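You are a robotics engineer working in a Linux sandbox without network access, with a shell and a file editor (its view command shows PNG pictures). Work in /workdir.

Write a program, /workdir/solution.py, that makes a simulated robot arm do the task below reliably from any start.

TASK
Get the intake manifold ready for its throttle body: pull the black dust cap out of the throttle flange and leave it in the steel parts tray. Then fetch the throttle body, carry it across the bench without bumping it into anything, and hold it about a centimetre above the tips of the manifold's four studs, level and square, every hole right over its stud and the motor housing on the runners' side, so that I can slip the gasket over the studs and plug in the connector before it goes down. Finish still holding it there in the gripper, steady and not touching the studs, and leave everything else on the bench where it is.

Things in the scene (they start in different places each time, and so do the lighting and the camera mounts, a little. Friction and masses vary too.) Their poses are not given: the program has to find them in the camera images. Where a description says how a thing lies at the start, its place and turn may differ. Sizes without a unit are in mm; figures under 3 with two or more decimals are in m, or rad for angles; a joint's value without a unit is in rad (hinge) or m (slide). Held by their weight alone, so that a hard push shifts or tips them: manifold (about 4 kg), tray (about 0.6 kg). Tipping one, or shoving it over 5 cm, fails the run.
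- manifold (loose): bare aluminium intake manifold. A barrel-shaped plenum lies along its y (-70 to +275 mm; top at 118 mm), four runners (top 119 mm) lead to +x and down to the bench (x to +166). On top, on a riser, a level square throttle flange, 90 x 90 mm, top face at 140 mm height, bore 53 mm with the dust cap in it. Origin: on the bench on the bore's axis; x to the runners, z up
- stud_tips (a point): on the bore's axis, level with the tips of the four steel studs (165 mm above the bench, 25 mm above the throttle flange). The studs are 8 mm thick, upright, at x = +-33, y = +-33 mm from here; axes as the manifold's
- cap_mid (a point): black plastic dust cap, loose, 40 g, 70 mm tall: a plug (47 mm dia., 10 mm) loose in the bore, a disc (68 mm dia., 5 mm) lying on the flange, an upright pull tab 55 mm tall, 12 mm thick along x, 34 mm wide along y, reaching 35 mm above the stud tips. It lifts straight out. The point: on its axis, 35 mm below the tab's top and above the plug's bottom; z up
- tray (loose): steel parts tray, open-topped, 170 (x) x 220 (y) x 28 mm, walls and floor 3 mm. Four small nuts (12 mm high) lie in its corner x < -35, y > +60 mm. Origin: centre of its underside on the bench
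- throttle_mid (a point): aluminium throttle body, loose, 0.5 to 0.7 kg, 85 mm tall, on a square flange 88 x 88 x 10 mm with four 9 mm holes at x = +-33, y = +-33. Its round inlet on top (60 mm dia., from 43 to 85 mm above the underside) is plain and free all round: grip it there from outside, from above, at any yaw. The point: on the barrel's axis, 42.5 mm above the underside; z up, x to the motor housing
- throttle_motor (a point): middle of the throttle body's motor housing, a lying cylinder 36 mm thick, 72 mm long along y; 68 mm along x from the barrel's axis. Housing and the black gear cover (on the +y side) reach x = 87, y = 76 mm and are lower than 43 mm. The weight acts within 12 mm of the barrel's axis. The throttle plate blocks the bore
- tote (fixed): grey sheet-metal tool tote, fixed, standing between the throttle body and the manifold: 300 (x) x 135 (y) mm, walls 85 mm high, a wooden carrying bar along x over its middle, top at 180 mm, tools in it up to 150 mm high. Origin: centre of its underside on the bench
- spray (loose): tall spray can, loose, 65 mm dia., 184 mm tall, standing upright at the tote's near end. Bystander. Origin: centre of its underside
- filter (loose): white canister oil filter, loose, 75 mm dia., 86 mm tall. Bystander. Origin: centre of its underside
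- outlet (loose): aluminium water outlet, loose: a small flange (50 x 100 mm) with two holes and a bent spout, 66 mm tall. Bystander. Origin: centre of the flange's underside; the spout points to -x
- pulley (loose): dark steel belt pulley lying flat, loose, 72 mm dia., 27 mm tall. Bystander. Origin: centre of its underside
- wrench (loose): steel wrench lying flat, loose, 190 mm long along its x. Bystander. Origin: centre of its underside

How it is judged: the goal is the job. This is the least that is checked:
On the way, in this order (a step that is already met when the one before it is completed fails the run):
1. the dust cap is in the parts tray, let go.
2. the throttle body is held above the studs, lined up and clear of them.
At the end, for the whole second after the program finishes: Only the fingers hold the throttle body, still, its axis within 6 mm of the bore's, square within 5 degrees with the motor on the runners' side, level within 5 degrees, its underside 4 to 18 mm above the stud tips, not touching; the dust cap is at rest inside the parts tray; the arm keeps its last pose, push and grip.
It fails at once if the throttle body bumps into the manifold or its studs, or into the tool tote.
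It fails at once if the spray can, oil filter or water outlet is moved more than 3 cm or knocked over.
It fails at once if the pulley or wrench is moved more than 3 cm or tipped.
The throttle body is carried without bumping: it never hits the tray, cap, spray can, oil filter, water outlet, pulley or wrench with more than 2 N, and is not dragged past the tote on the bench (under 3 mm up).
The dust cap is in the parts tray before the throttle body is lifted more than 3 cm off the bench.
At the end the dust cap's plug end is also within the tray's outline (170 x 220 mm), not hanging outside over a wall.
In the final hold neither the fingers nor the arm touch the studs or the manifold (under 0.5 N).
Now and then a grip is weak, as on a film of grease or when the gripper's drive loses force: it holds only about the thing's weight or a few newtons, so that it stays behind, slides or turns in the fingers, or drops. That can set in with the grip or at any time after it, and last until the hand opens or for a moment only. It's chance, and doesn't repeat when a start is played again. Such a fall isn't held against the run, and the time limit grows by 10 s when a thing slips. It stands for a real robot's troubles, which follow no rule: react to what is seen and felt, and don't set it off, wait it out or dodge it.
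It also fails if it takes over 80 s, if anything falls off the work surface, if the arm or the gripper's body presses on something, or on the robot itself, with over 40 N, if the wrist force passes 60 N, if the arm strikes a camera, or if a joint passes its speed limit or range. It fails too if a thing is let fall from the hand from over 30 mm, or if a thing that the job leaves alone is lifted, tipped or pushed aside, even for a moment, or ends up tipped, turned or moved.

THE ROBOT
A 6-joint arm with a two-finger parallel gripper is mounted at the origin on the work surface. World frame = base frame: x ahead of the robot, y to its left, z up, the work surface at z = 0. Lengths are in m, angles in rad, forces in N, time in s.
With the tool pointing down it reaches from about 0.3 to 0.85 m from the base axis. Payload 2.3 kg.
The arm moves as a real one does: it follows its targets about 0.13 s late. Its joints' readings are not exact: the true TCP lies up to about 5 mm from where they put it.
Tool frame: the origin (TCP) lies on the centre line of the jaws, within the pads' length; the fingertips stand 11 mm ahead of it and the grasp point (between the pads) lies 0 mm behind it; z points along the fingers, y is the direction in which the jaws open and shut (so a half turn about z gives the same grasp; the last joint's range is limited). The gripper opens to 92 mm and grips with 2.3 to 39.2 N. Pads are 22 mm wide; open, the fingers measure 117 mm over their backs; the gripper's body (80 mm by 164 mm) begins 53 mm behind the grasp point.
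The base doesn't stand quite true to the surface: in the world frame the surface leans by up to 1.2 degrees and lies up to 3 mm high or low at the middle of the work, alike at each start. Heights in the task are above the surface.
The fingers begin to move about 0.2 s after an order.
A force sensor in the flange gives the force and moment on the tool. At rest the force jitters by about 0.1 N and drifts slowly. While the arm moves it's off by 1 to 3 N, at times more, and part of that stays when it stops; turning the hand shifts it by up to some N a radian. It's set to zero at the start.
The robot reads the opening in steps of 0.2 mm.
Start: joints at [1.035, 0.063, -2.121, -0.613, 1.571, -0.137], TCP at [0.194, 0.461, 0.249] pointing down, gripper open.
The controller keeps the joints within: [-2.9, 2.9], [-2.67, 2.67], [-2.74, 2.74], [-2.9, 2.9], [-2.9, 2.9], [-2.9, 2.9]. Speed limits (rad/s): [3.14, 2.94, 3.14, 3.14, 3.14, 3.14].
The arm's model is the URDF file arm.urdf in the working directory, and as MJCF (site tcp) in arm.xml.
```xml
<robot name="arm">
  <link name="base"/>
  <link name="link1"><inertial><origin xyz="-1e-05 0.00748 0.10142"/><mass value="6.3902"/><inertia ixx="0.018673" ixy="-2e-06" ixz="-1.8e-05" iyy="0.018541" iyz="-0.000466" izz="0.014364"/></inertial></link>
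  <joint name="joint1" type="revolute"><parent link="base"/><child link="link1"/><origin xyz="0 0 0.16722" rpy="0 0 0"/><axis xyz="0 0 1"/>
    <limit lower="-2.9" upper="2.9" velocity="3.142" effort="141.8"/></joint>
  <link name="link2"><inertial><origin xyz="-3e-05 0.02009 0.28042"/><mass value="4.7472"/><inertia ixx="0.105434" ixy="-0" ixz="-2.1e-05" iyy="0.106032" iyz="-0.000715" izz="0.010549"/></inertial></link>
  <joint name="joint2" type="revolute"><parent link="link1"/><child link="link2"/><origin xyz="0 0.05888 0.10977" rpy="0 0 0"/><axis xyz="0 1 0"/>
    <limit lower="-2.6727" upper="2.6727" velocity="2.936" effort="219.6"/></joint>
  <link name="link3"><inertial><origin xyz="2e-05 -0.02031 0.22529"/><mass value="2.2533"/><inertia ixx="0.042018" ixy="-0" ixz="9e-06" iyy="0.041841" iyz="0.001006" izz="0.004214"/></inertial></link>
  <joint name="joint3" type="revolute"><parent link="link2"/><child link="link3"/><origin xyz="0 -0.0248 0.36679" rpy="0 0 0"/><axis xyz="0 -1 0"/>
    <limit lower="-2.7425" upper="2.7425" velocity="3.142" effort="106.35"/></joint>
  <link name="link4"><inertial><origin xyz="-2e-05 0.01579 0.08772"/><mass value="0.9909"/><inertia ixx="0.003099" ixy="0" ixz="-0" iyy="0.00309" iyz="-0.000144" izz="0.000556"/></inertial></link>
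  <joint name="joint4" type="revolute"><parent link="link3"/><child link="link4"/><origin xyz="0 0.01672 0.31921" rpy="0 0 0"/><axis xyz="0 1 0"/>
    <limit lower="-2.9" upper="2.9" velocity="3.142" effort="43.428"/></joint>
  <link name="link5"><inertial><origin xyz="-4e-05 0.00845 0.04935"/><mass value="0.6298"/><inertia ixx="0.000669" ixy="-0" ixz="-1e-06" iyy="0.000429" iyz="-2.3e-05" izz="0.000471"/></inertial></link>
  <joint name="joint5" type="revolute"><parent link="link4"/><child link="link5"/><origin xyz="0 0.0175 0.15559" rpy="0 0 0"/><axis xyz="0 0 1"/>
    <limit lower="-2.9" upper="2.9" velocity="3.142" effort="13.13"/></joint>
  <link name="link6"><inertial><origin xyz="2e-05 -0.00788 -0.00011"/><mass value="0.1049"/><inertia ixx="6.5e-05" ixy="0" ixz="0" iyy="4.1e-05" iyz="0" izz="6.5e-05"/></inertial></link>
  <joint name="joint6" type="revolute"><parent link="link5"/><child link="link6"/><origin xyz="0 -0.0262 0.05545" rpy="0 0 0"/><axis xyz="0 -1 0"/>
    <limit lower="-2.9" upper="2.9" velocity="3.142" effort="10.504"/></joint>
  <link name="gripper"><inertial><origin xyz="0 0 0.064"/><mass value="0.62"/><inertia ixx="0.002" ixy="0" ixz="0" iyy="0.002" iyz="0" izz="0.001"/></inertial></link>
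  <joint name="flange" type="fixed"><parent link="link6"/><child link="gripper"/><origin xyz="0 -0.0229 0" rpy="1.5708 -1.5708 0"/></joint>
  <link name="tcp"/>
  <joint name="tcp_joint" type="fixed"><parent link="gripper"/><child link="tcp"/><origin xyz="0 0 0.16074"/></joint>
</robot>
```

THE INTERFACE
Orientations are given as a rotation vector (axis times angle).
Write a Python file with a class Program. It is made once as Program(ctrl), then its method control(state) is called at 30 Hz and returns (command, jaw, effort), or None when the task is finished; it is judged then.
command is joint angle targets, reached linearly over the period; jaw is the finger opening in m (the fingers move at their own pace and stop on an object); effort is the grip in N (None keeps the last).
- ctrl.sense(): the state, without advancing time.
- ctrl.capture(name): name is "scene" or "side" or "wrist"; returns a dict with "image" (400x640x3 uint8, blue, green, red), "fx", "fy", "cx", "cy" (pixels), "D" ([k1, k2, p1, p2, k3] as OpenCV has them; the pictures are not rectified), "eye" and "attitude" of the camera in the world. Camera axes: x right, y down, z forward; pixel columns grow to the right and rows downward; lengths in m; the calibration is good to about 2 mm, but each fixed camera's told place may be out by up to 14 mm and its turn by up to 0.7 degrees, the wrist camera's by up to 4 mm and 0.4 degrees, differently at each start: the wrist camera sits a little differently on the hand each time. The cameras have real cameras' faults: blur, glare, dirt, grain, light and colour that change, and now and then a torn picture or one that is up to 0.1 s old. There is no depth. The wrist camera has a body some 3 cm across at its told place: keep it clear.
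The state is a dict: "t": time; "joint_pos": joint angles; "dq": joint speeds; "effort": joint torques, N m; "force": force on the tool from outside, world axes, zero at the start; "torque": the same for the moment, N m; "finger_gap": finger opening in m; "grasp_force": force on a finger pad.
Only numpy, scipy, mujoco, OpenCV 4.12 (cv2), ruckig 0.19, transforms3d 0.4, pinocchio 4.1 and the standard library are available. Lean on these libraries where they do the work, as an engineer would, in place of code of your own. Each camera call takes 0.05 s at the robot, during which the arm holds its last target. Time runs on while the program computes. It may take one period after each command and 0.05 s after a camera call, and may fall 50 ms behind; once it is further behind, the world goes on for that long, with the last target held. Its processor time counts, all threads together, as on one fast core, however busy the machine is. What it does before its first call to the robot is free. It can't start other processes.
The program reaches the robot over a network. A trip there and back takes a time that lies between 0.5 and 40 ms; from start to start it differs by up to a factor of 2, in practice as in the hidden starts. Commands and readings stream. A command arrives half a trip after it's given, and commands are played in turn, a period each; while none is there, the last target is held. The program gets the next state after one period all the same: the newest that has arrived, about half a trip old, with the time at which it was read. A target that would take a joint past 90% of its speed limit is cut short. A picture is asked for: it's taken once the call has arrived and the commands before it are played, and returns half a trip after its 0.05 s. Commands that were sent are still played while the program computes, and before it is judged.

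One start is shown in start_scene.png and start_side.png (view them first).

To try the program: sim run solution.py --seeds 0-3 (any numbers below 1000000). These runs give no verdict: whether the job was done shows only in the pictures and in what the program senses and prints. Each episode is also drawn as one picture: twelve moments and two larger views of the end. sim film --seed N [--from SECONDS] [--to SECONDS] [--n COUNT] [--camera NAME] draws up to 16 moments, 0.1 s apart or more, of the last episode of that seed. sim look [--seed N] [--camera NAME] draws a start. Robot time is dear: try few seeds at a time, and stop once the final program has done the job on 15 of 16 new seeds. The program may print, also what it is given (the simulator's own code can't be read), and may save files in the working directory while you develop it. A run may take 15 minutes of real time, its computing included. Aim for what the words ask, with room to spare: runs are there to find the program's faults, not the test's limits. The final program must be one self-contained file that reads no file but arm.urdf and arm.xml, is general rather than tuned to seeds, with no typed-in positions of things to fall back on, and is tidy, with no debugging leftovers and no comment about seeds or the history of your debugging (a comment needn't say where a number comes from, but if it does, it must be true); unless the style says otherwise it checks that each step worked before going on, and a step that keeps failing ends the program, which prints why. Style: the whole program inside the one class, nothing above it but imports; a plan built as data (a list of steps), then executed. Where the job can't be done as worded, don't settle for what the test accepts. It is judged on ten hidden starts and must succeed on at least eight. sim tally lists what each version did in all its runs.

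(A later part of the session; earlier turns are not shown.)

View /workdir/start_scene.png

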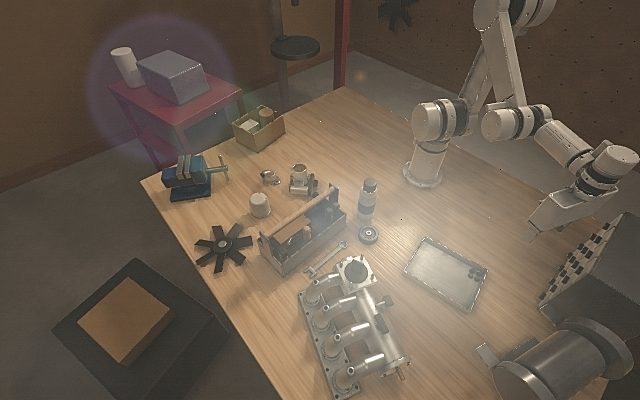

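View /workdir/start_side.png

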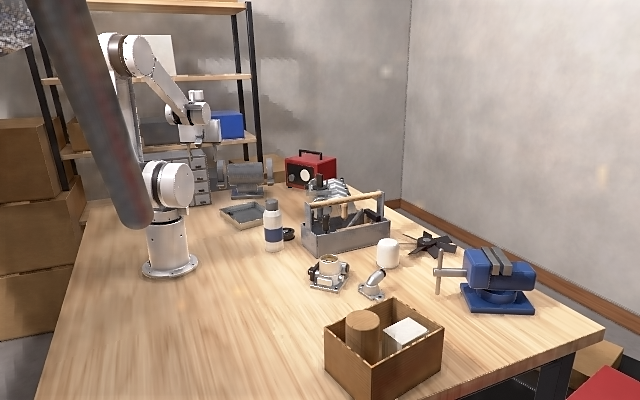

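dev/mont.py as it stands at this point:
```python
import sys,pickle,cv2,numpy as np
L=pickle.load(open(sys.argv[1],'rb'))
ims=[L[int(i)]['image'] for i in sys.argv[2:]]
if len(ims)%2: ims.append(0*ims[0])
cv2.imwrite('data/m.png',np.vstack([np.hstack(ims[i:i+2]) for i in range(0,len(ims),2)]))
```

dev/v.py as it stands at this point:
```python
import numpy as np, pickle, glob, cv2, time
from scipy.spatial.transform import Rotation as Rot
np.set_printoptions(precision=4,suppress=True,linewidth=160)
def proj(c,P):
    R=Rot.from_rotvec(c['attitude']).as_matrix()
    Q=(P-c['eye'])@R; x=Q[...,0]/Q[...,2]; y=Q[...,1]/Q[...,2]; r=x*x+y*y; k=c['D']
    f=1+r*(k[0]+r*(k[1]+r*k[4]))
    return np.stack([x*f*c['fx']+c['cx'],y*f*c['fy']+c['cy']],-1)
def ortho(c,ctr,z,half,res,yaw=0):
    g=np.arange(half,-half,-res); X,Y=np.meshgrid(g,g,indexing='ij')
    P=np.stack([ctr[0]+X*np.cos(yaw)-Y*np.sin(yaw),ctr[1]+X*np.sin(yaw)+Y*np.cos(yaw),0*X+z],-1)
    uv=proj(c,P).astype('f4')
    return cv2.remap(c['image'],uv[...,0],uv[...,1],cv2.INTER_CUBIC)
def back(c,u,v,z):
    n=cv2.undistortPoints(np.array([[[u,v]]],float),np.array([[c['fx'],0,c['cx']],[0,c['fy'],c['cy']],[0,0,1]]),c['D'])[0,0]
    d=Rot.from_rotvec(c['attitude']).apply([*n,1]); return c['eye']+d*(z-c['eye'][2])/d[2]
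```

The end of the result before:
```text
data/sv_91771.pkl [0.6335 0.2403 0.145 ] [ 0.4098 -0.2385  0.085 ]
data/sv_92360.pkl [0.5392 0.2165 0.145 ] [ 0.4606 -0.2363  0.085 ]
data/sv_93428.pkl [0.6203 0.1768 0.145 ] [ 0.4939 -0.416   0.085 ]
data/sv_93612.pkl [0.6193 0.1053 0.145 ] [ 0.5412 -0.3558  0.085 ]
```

```bash
cd /workdir; cat dev/base.py > dev/close.py; cat >> dev/close.py <<'E'
    tag='cl'
    def run(s):
        s.snap('scene')
        T={91771:((.6335,.2403),(.4098,-.2385)),92360:((.5392,.2165),(.4606,-.2363)),93428:((.6203,.1768),(.4939,-.416)),93612:((.6193,.1053),(.5412,-.3558))}
        cap,tb=T[int('%.0f'%(1e5*s.log[0]['eye'][0]))]
        yield from s.go([.4,.35,.35],.7)
        a=np.arctan2(cap[1],cap[0])
        for dy in (1.4,0,-1.4):
            yield from s.go([*cap,.25],a+dy); s.snap()
        yield from s.go([.55,-.05,.33],0)
        a=np.arctan2(tb[1],tb[0])
        yield from s.go([*tb,.28],a-1.4); s.snap()
        for dy in (-1.4,0,1.4):
            yield from s.go([*tb,.21],a+dy); s.snap()
        yield from s.go([*tb,.21],0)
        yield from s.go([*tb,.12],0); s.snap()
        yield from s.go([*tb,.066],0); s.snap()
        s.jaw=.04; s.eff=39
        for i in range(35): yield
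        s.snap(); print(s.st)
        yield from s.go([*tb,.30],0); s.snap(); print(s.st)
        yield from s.go([*cap,.33],0); s.snap(); print(s.st)
        yield from s.go([cap[0]-.06,cap[1],.30],0); s.snap()
E
sim run dev/close.py --seeds 0-3;i=0; for f in data/cl*; do python dev/mont.py $f 1 2 3 5 6 7 10 11 12 13; cp data/m.png data/m$i.png; i=$((i+1)); done
```

View /workdir/data/m0.png

View /workdir/data/m1.png

View /workdir/data/m2.png

View /workdir/data/m3.png

```text
seed 0: ran (28.72 s)
  peaks (forces smoothed over 0.04 s; joint_speed as a share of its limit): {'wrist_N': 7.93, 'joint_speed': 0.46}
  printed:
    {'t': 22.975, 'joint_pos': array([-0.67170656,  0.55625271, -2.38186832, -1.3677609 ,  1.57090356,
           -0.6714469 ]), 'dq': array([-0.00139046,  0.00043206,  0.00026713,  0.00324942,  0.00166445,
           -0.00170443]), 'effort': array([  0.41135087, -18.16434792,   4.57587931,  -4.31737199,
            -0.36211376,   0.14335473]), 'force': array([ 3.15968575, -3.02986808,  2.54899993]), 'torque': array([ 0.19585506,  0.02651909, -0.0462948 ]), 'grasp_force': 38.985289335250854, 'finger_gap': 0.059496}
    {'t': 24.6417, 'joint_pos': array([-0.67165501, -0.08512771, -2.08805274, -0.42803113,  1.5704349 ,
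           -0.67146736]), 'dq': array([ 1.33525478e-04, -1.50278164e-03,  9.68858967e-03, -4.62396174e-05,
            2.62651093e-03, -6.39113724e-04]), 'effort': array([  0.44990279, -18.66600679,  19.84630732,  -4.19707468,
             0.29695485,  -0.07046628]), 'force': array([ 3.60600118, -3.71319487, -6.57352778]), 'torque': array([-0.20945837, -0.09758445, -0.03915788]), 'grasp_force': 38.99952471256256, 'finger_gap': 0.059496}
    {'t': 26.3, 'joint_pos': array([ 0.26021329,  0.42544581, -1.36934086, -0.22455001,  1.57074663,
            0.26150891]), 'dq': array([-9.33921095e-04, -3.18274819e-03, -7.26170231e-04, -6.73380354e-04,
            8.35914399e-05,  3.27448799e-04]), 'effort': array([ -1.62276519, -32.34735808,  20.53972772,  -4.06398402,
             0.06483068,   0.14992058]), 'force': array([ 3.9766262 , -4.49785474, -7.27571176]), 'torque': array([-0.23760934, -0.08700348, -0.04709836]), 'grasp_force': 38.99979829788208, 'finger_gap': 0.059496}
seed 1: ran (28.53 s)
  peaks (forces smoothed over 0.04 s; joint_speed as a share of its limit): {'wrist_N': 7.57, 'joint_speed': 0.47}
  printed:
    {'t': 23.0167, 'joint_pos': array([-0.60638992,  0.59699151, -2.23953298, -1.26605547,  1.57046442,
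           -0.60620182]), 'dq': array([-0.00209207,  0.00125849, -0.00047804,  0.00318862,  0.00133573,
            0.00038226]), 'effort': array([ 2.99841721e-01, -1.97231299e+01,  7.93032418e+00, -4.25355649e+00,
            2.79357979e-03,  8.57282246e-02]), 'force': array([-5.10016725,  1.9281035 ,  2.69803357]), 'torque': array([ 0.12612311,  0.248857  , -0.04812845]), 'grasp_force': 39.00507152080536, 'finger_gap': 0.059496}
    {'t': 24.55, 'joint_pos': array([-0.6064026 ,  0.03680607, -1.97132284, -0.43229046,  1.57074557,
           -0.6061863 ]), 'dq': array([ 0.00051621, -0.00150584,  0.00789297,  0.00115432,  0.00276656,
           -0.00022985]), 'effort': array([ 5.82465983e-01, -2.26826939e+01,  2.00288820e+01, -4.04083305e+00,
            8.19361228e-02, -5.15216461e-03]), 'force': array([-3.77404963,  0.38391827, -6.37711495]), 'torque': array([ 0.00772571, -0.02825819, -0.0075294 ]), 'grasp_force': 38.99777412414551, 'finger_gap': 0.059496}
    {'t': 26.1167, 'joint_pos': array([ 0.26277154,  0.17032055, -1.71431982, -0.31403345,  1.57077754,
            0.26393239]), 'dq': array([-0.00179448,  0.00136561,  0.00122362, -0.00109591,  0.00029641,
            0.00105649]), 'effort': array([ -1.88963454, -21.13116952,  19.83690567,  -3.90931048,
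            -0.09994394,   0.19677381]), 'force': array([-3.63095392, -0.29211426, -6.10715493]), 'torque': array([ 0.00096836, -0.02628522, -0.01287998]), 'grasp_force': 38.998008370399475, 'finger_gap': 0.059496}
seed 2: ran (28.16 s)
  peaks (forces smoothed over 0.04 s; joint_speed as a share of its limit): {'wrist_N': 9.03, 'joint_speed': 0.46}
  printed:
    {'t': 22.7417, 'joint_pos': array([-0.80596682,  0.76523328, -1.7885743 , -0.98322769,  1.57087252,
           -0.80587108]), 'dq': array([-0.0001947 , -0.00161603, -0.00024729,  0.0006192 ,  0.00018556,
           -0.00272007]), 'effort': array([-2.01001061e+00, -2.71902027e+01,  8.64352199e+00, -4.31204489e+00,
           -3.54662670e-02, -2.26725730e-04]), 'force': array([-1.62794731, -0.7491448 ,  1.57163678]), 'torque': array([0.22916473, 0.13193788, 0.01771093]), 'grasp_force': 38.998737931251526, 'finger_gap': 0.059496}
    {'t': 24.0, 'joint_pos': array([-0.80609163,  0.37082688, -1.55793032, -0.3504105 ,  1.57064957,
           -0.80584159]), 'dq': array([-0.00053722, -0.01016773,  0.00205889, -0.00122244, -0.00203366,
            0.00028978]), 'effort': array([ -1.38802318, -34.48925648,  20.16346002,  -4.19764511,
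             0.11063567,  -0.15956329]), 'force': array([-0.98567283, -0.88434099, -5.17519155]), 'torque': array([ 0.00212493,  0.07844422, -0.02286542]), 'grasp_force': 38.99860739707947, 'finger_gap': 0.059496}
    {'t': 25.725, 'joint_pos': array([ 0.17024668,  0.33950786, -1.49460355, -0.26310943,  1.57072506,
            0.17151471]), 'dq': array([-0.00237934, -0.00140003,  0.00232687,  0.00259117,  0.00201837,
           -0.0002953 ]), 'effort': array([ -1.45669135, -31.13752866,  20.62047055,  -4.01692192,
            -0.13366889,   0.21576307]), 'force': array([-1.83461662, -1.39329211, -5.64632328]), 'torque': array([ 0.00876603,  0.06339497, -0.02881181]), 'grasp_force': 38.99863958358765, 'finger_gap': 0.059496}
seed 3: ran (28.0 s)
  peaks (forces smoothed over 0.04 s; joint_speed as a share of its limit): {'wrist_N': 9.55, 'joint_speed': 0.46}
  printed:
    {'t': 22.8833, 'joint_pos': array([-0.68733177,  0.76830209, -1.78135104, -0.97897901,  1.57092684,
           -0.6870731 ]), 'dq': array([ 0.00166683,  0.00023254,  0.00076222, -0.0015589 ,  0.00088971,
           -0.00012673]), 'effort': array([ -1.47365952, -27.30391488,   8.81354438,  -4.25963262,
            -0.2268613 ,   0.16385913]), 'force': array([ 0.61324593, -1.89534264,  0.66263384]), 'torque': array([ 0.09283004, -0.09271421, -0.04282357]), 'grasp_force': 38.987751603126526, 'finger_gap': 0.059496}
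    {'t': 24.15, 'joint_pos': array([-0.68732999,  0.37581186, -1.55081867, -0.34824375,  1.57025669,
           -0.68705587]), 'dq': array([ 0.00032561, -0.0070459 ,  0.00227195, -0.00039214,  0.00472886,
            0.00183328]), 'effort': array([ -1.09097684, -34.93726748,  20.47269076,  -4.25102998,
             0.36477372,  -0.15319326]), 'force': array([ 0.2477318 , -1.72014427, -7.19804383]), 'torque': array([-0.07026719,  0.07756768, -0.01519491]), 'grasp_force': 38.999279737472534, 'finger_gap': 0.059496}
    {'t': 25.5833, 'joint_pos': array([ 0.05755322,  0.29455175, -1.5551879 , -0.27966543,  1.57076472,
            0.05938453]), 'dq': array([-0.00110742,  0.00100157,  0.00051348,  0.00168967, -0.00016207,
            0.00187493]), 'effort': array([ -1.2797282 , -25.27765467,  16.80658261,  -4.14277957,
            -0.03136577,   0.15278202]), 'force': array([ 0.22396446, -1.62229002, -7.38320508]), 'torque': array([-0.08965323,  0.0807183 , -0.02208281]), 'grasp_force': 38.9993155002594, 'finger_gap': 0.059496}
seed 0 drawn, picture: /workdir/pics/film_10_0.png
seed 1 drawn, picture: /workdir/pics/film_10_1.png
seed 2 drawn, picture: /workdir/pics/film_10_2.png
seed 3 drawn, picture: /workdir/pics/film_10_3.png
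4 run
```

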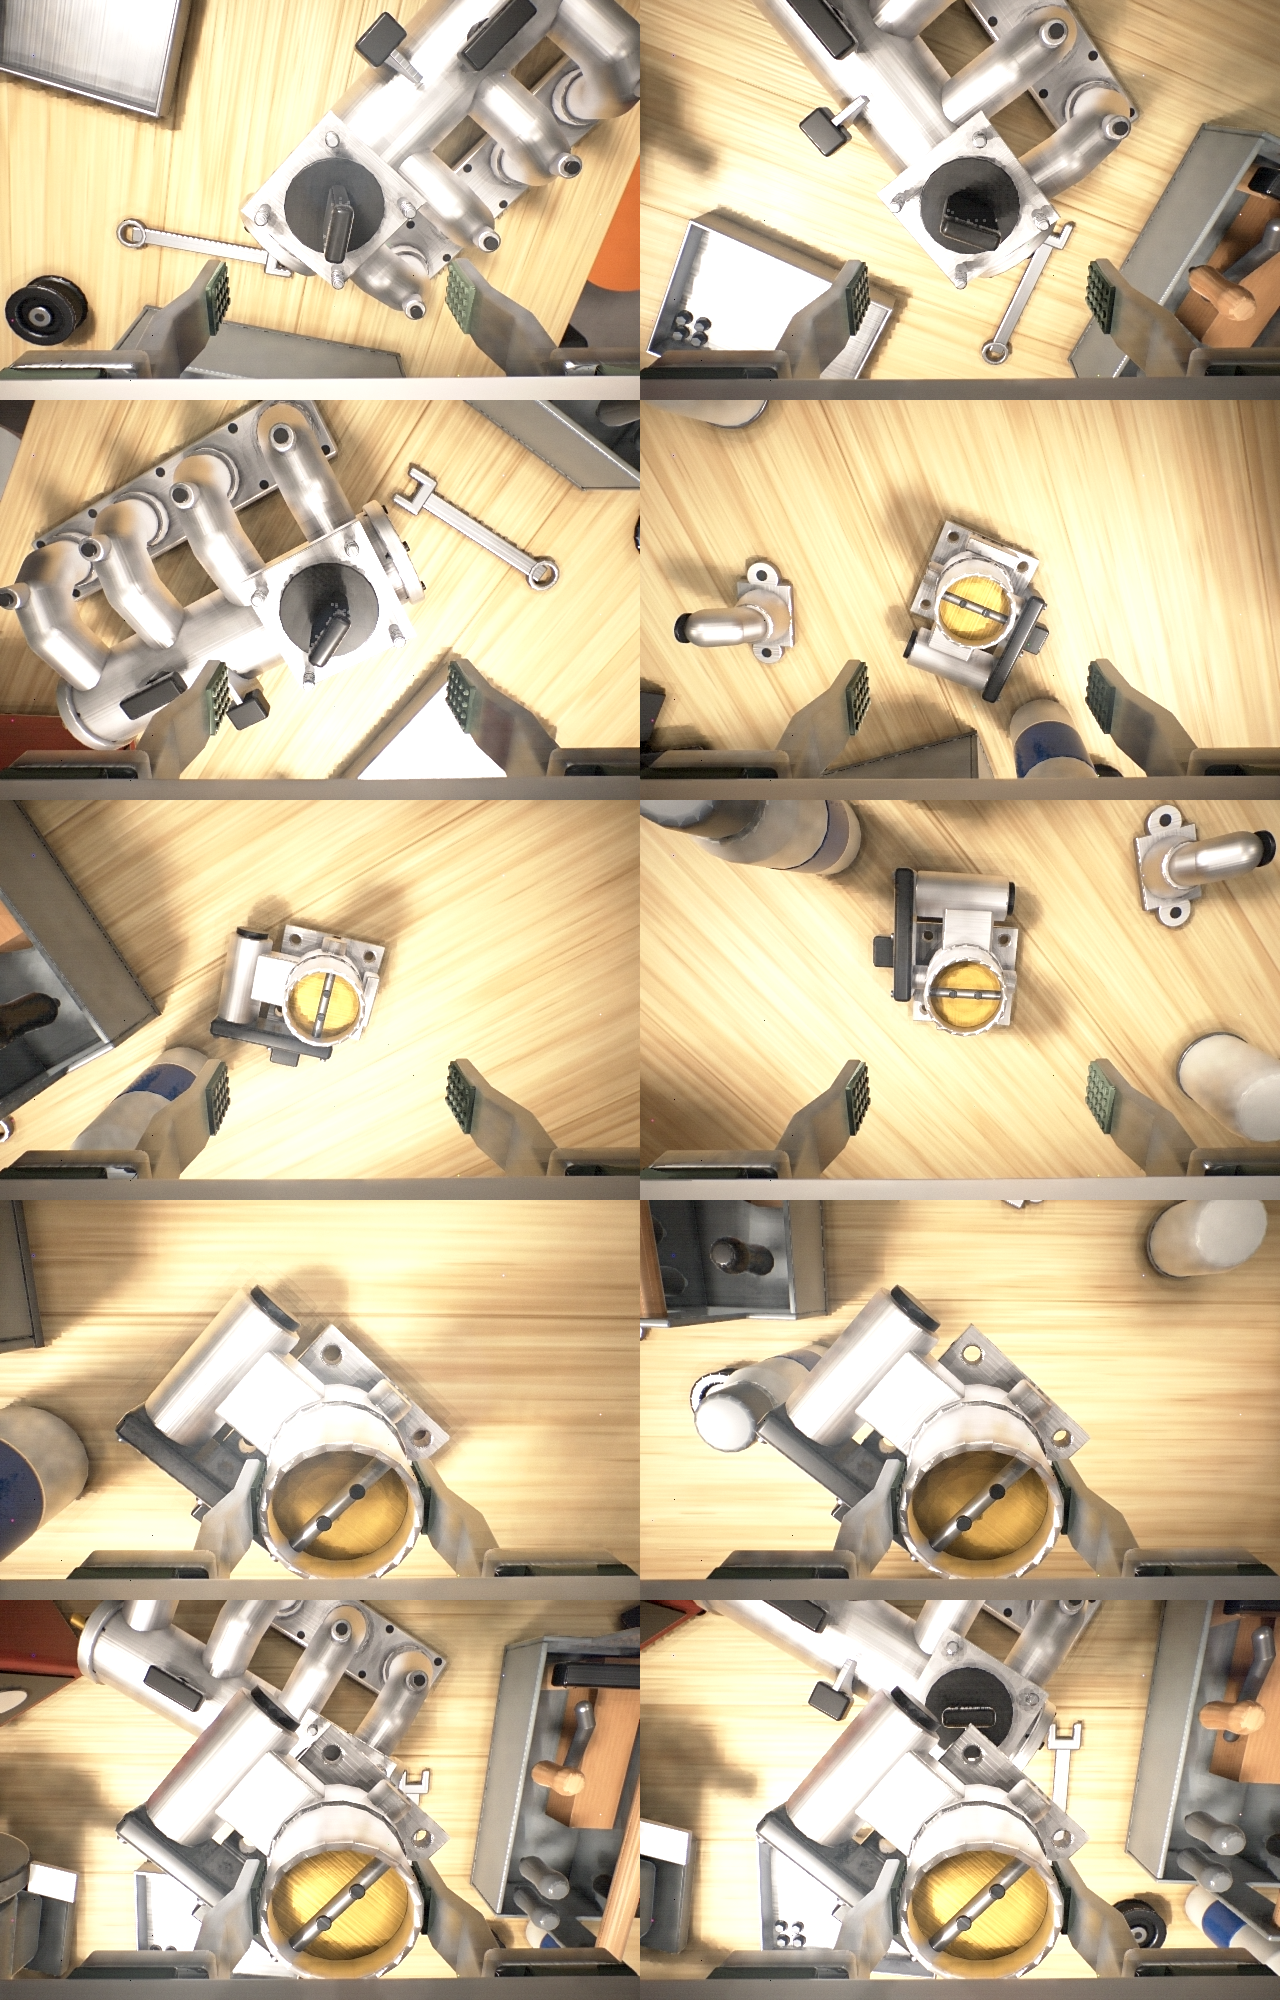

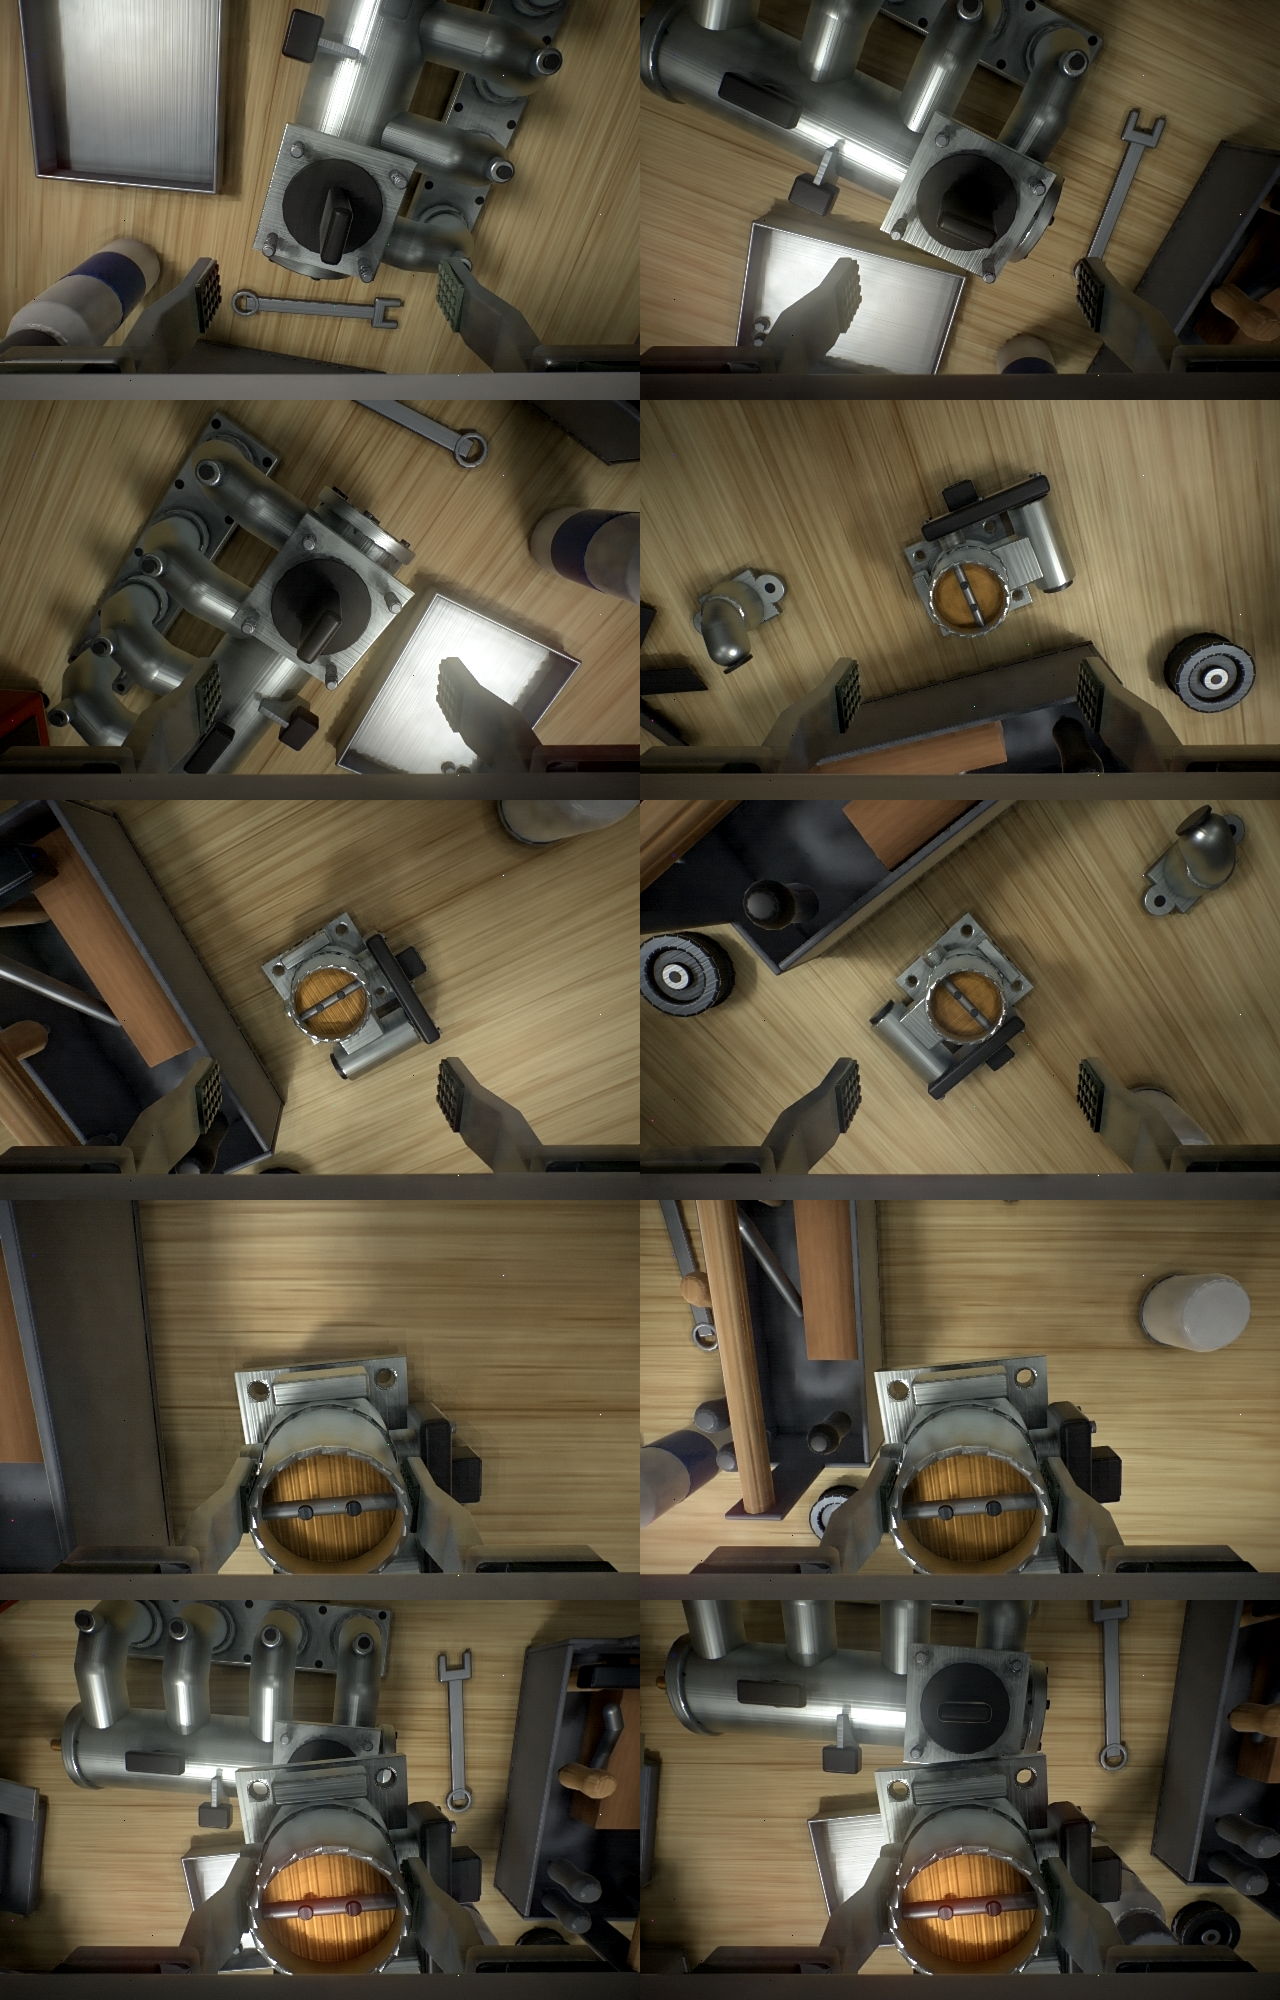

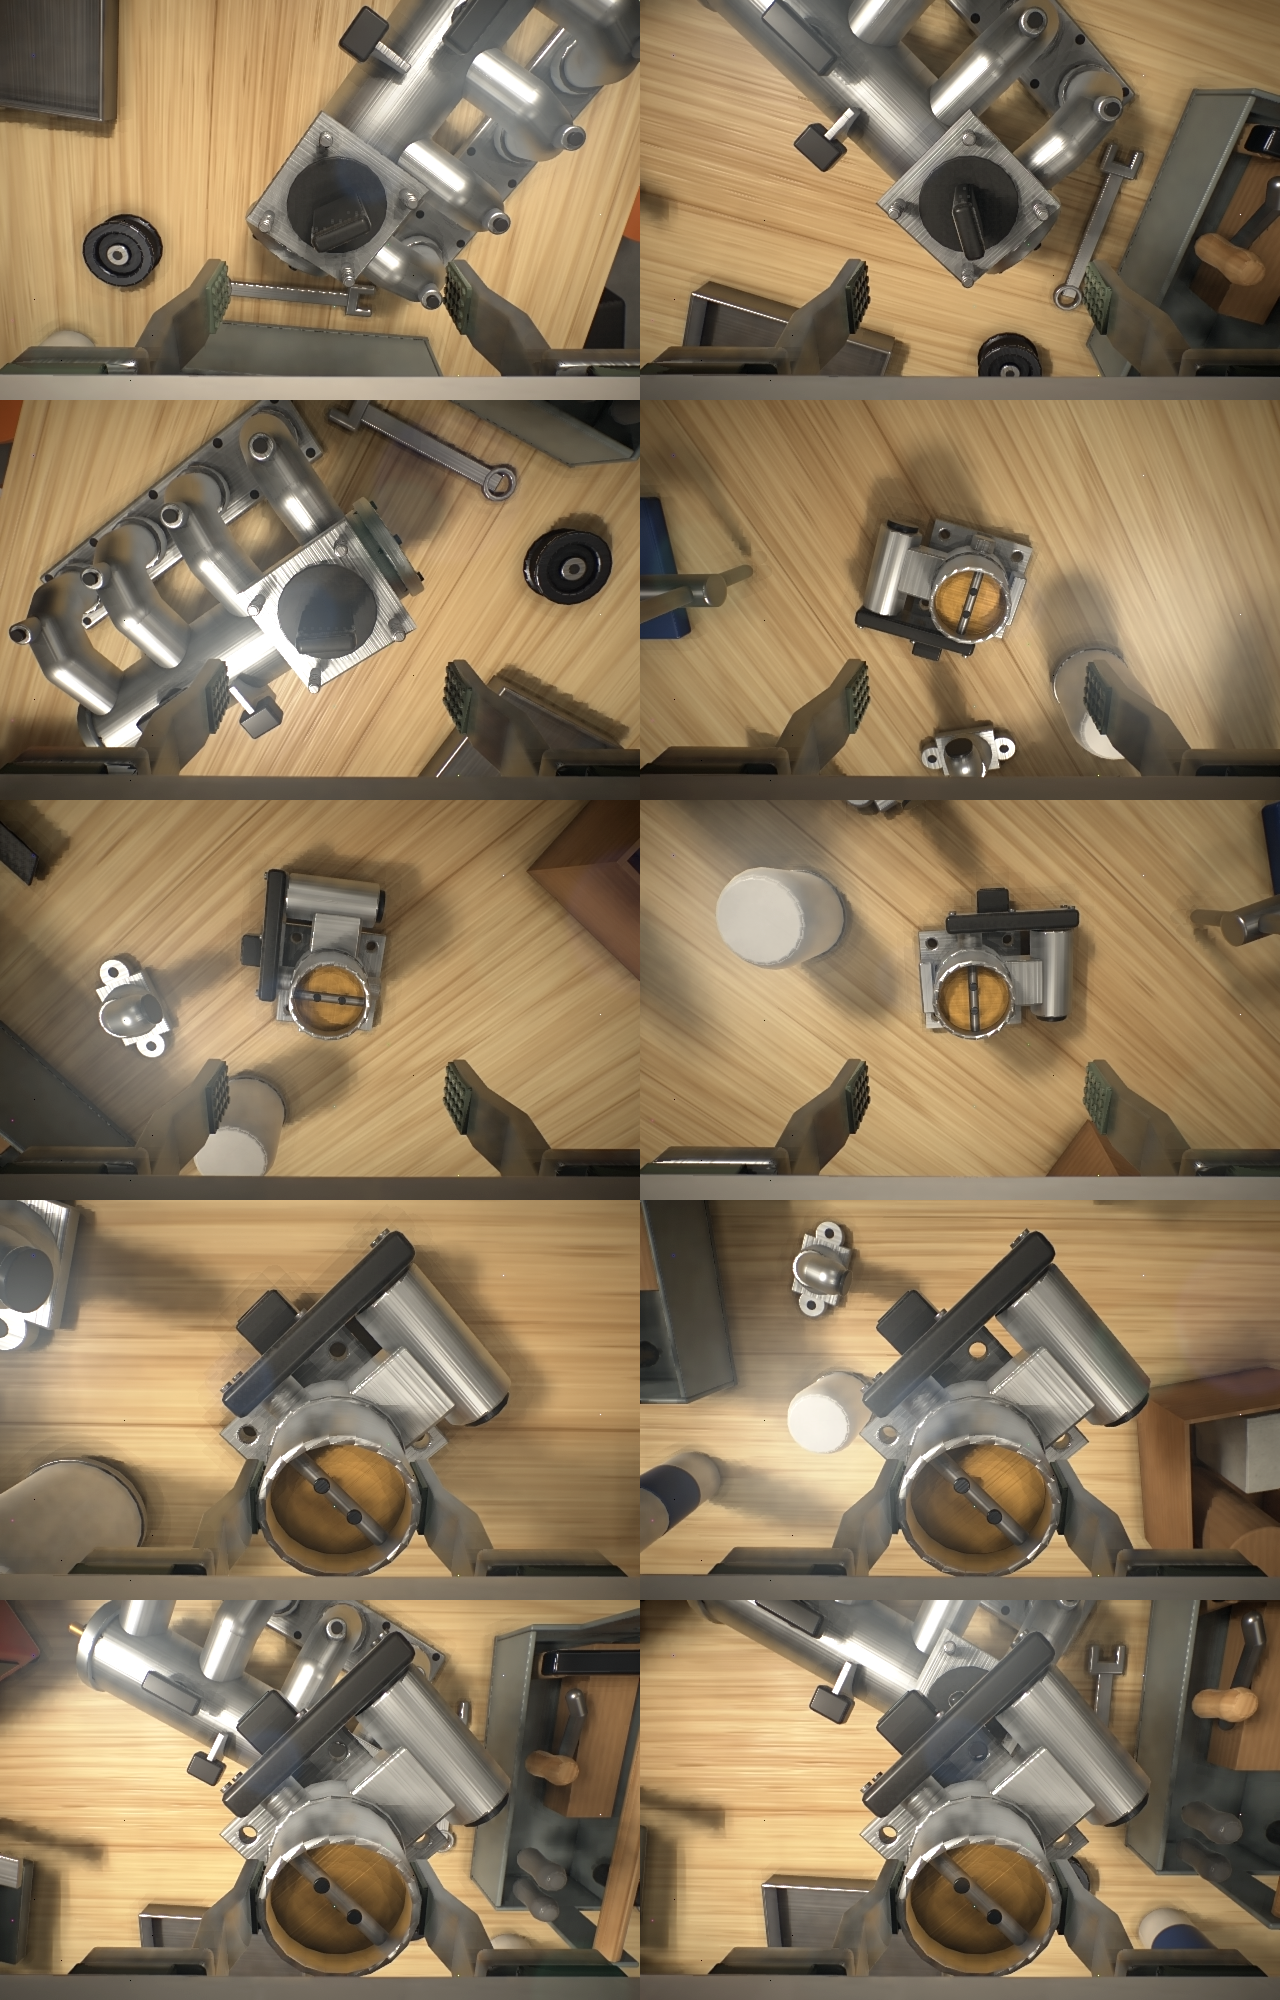

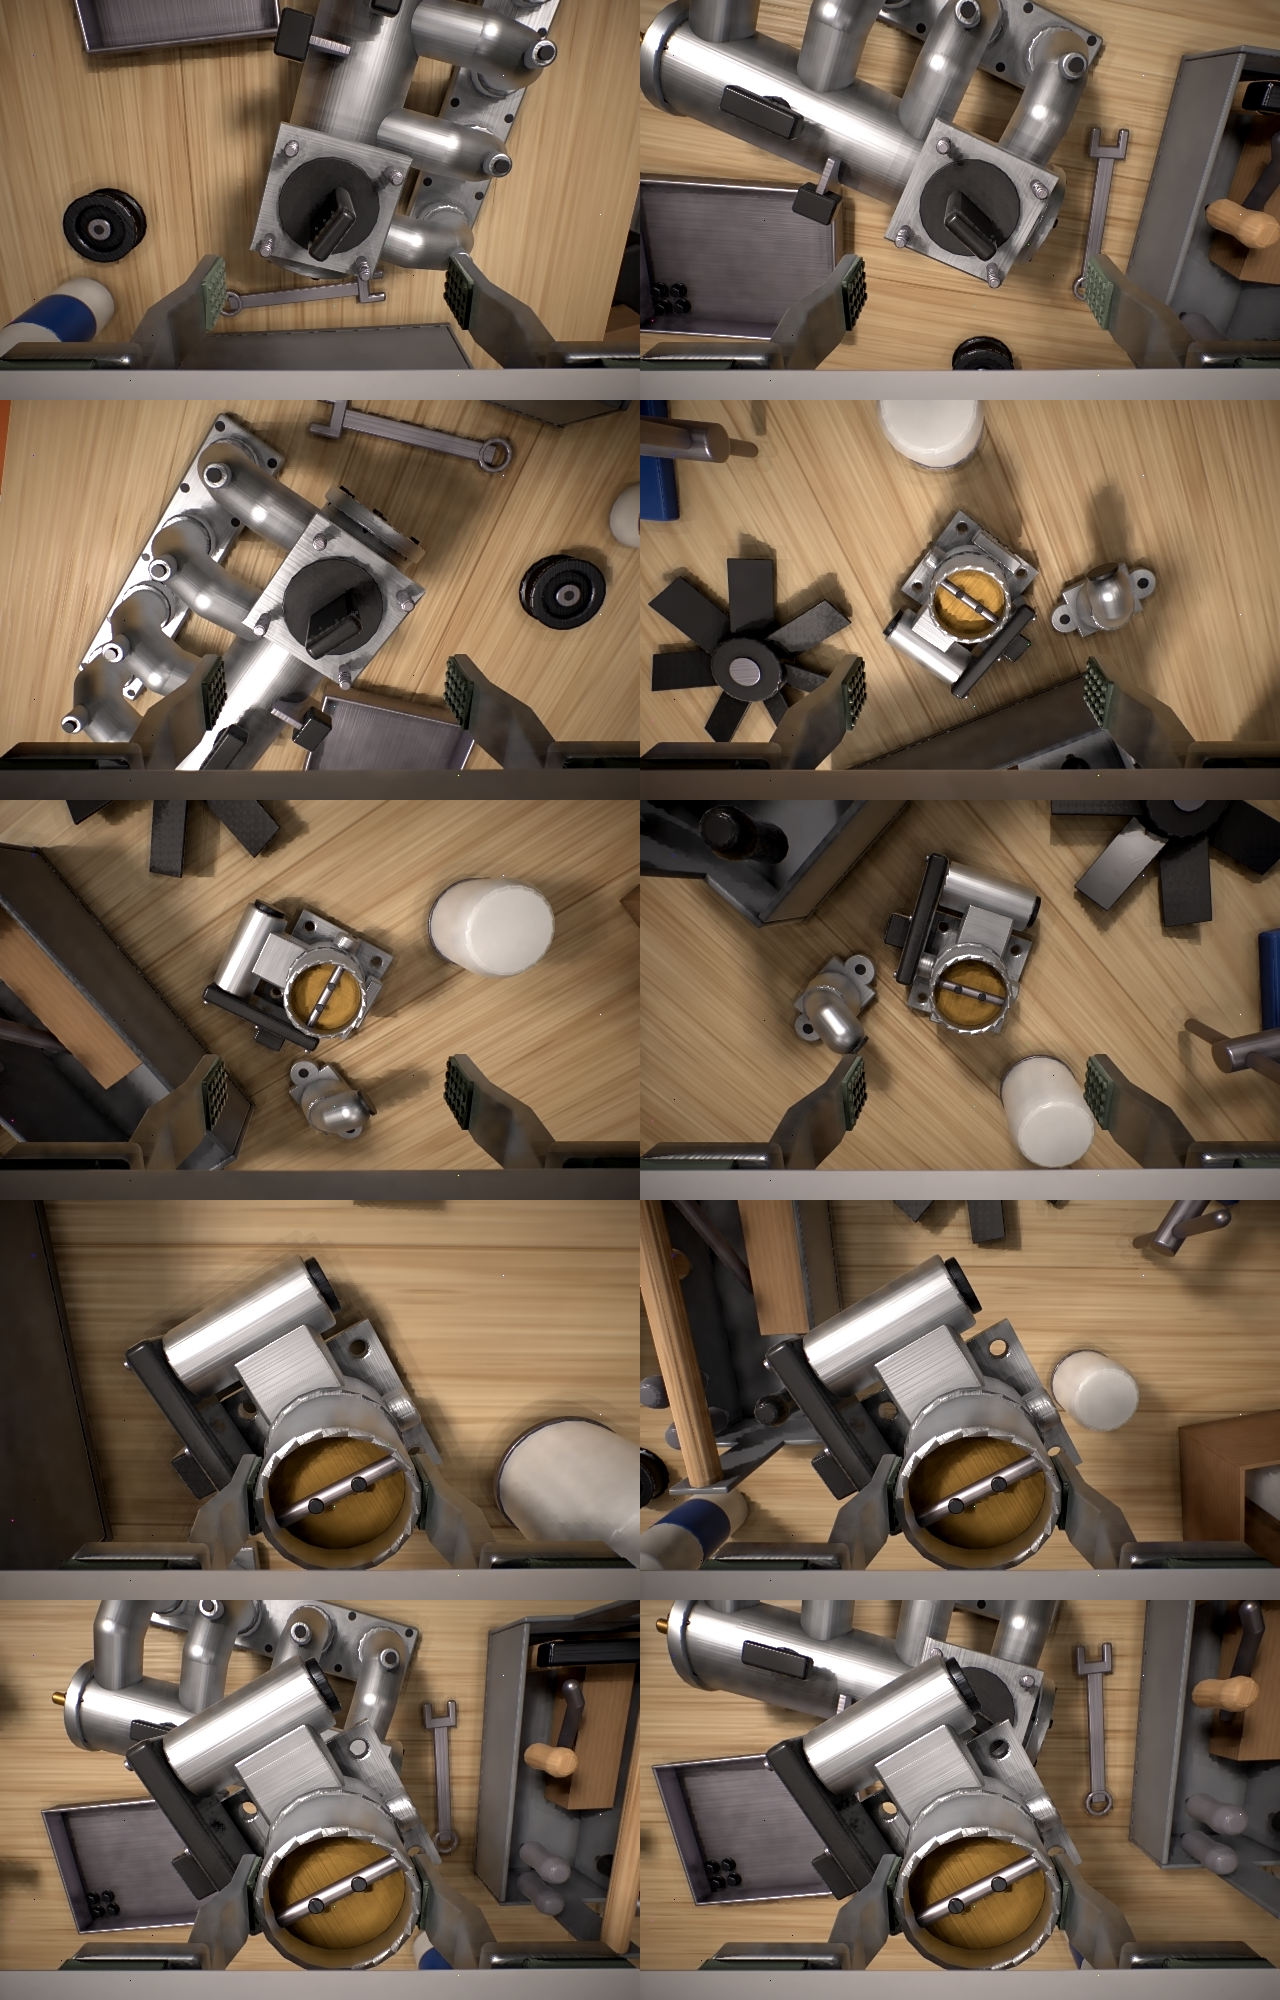

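```bash
cd /workdir; cat > dev/z.py <<'E'
import sys; sys.path.insert(0,'dev')
from v import *
L=pickle.load(open('data/cl_93612.pkl','rb')); M=pickle.load(open('data/cl_92360.pkl','rb')); N=pickle.load(open('data/cl_93428.pkl','rb'))
ims=[L[10]['image'][40:380,100:500],M[11]['image'][40:380,120:520],N[10]['image'][20:360,170:570],L[2]['image'][0:340,100:500]]
ims=[cv2.resize(i,None,fx=2.2,fy=2.2,interpolation=cv2.INTER_CUBIC) for i in ims]
cv2.imwrite('data/m.png',np.vstack([np.hstack(ims[:2]),np.hstack(ims[2:])]))
E
python dev/z.py
```

View /workdir/data/m.png

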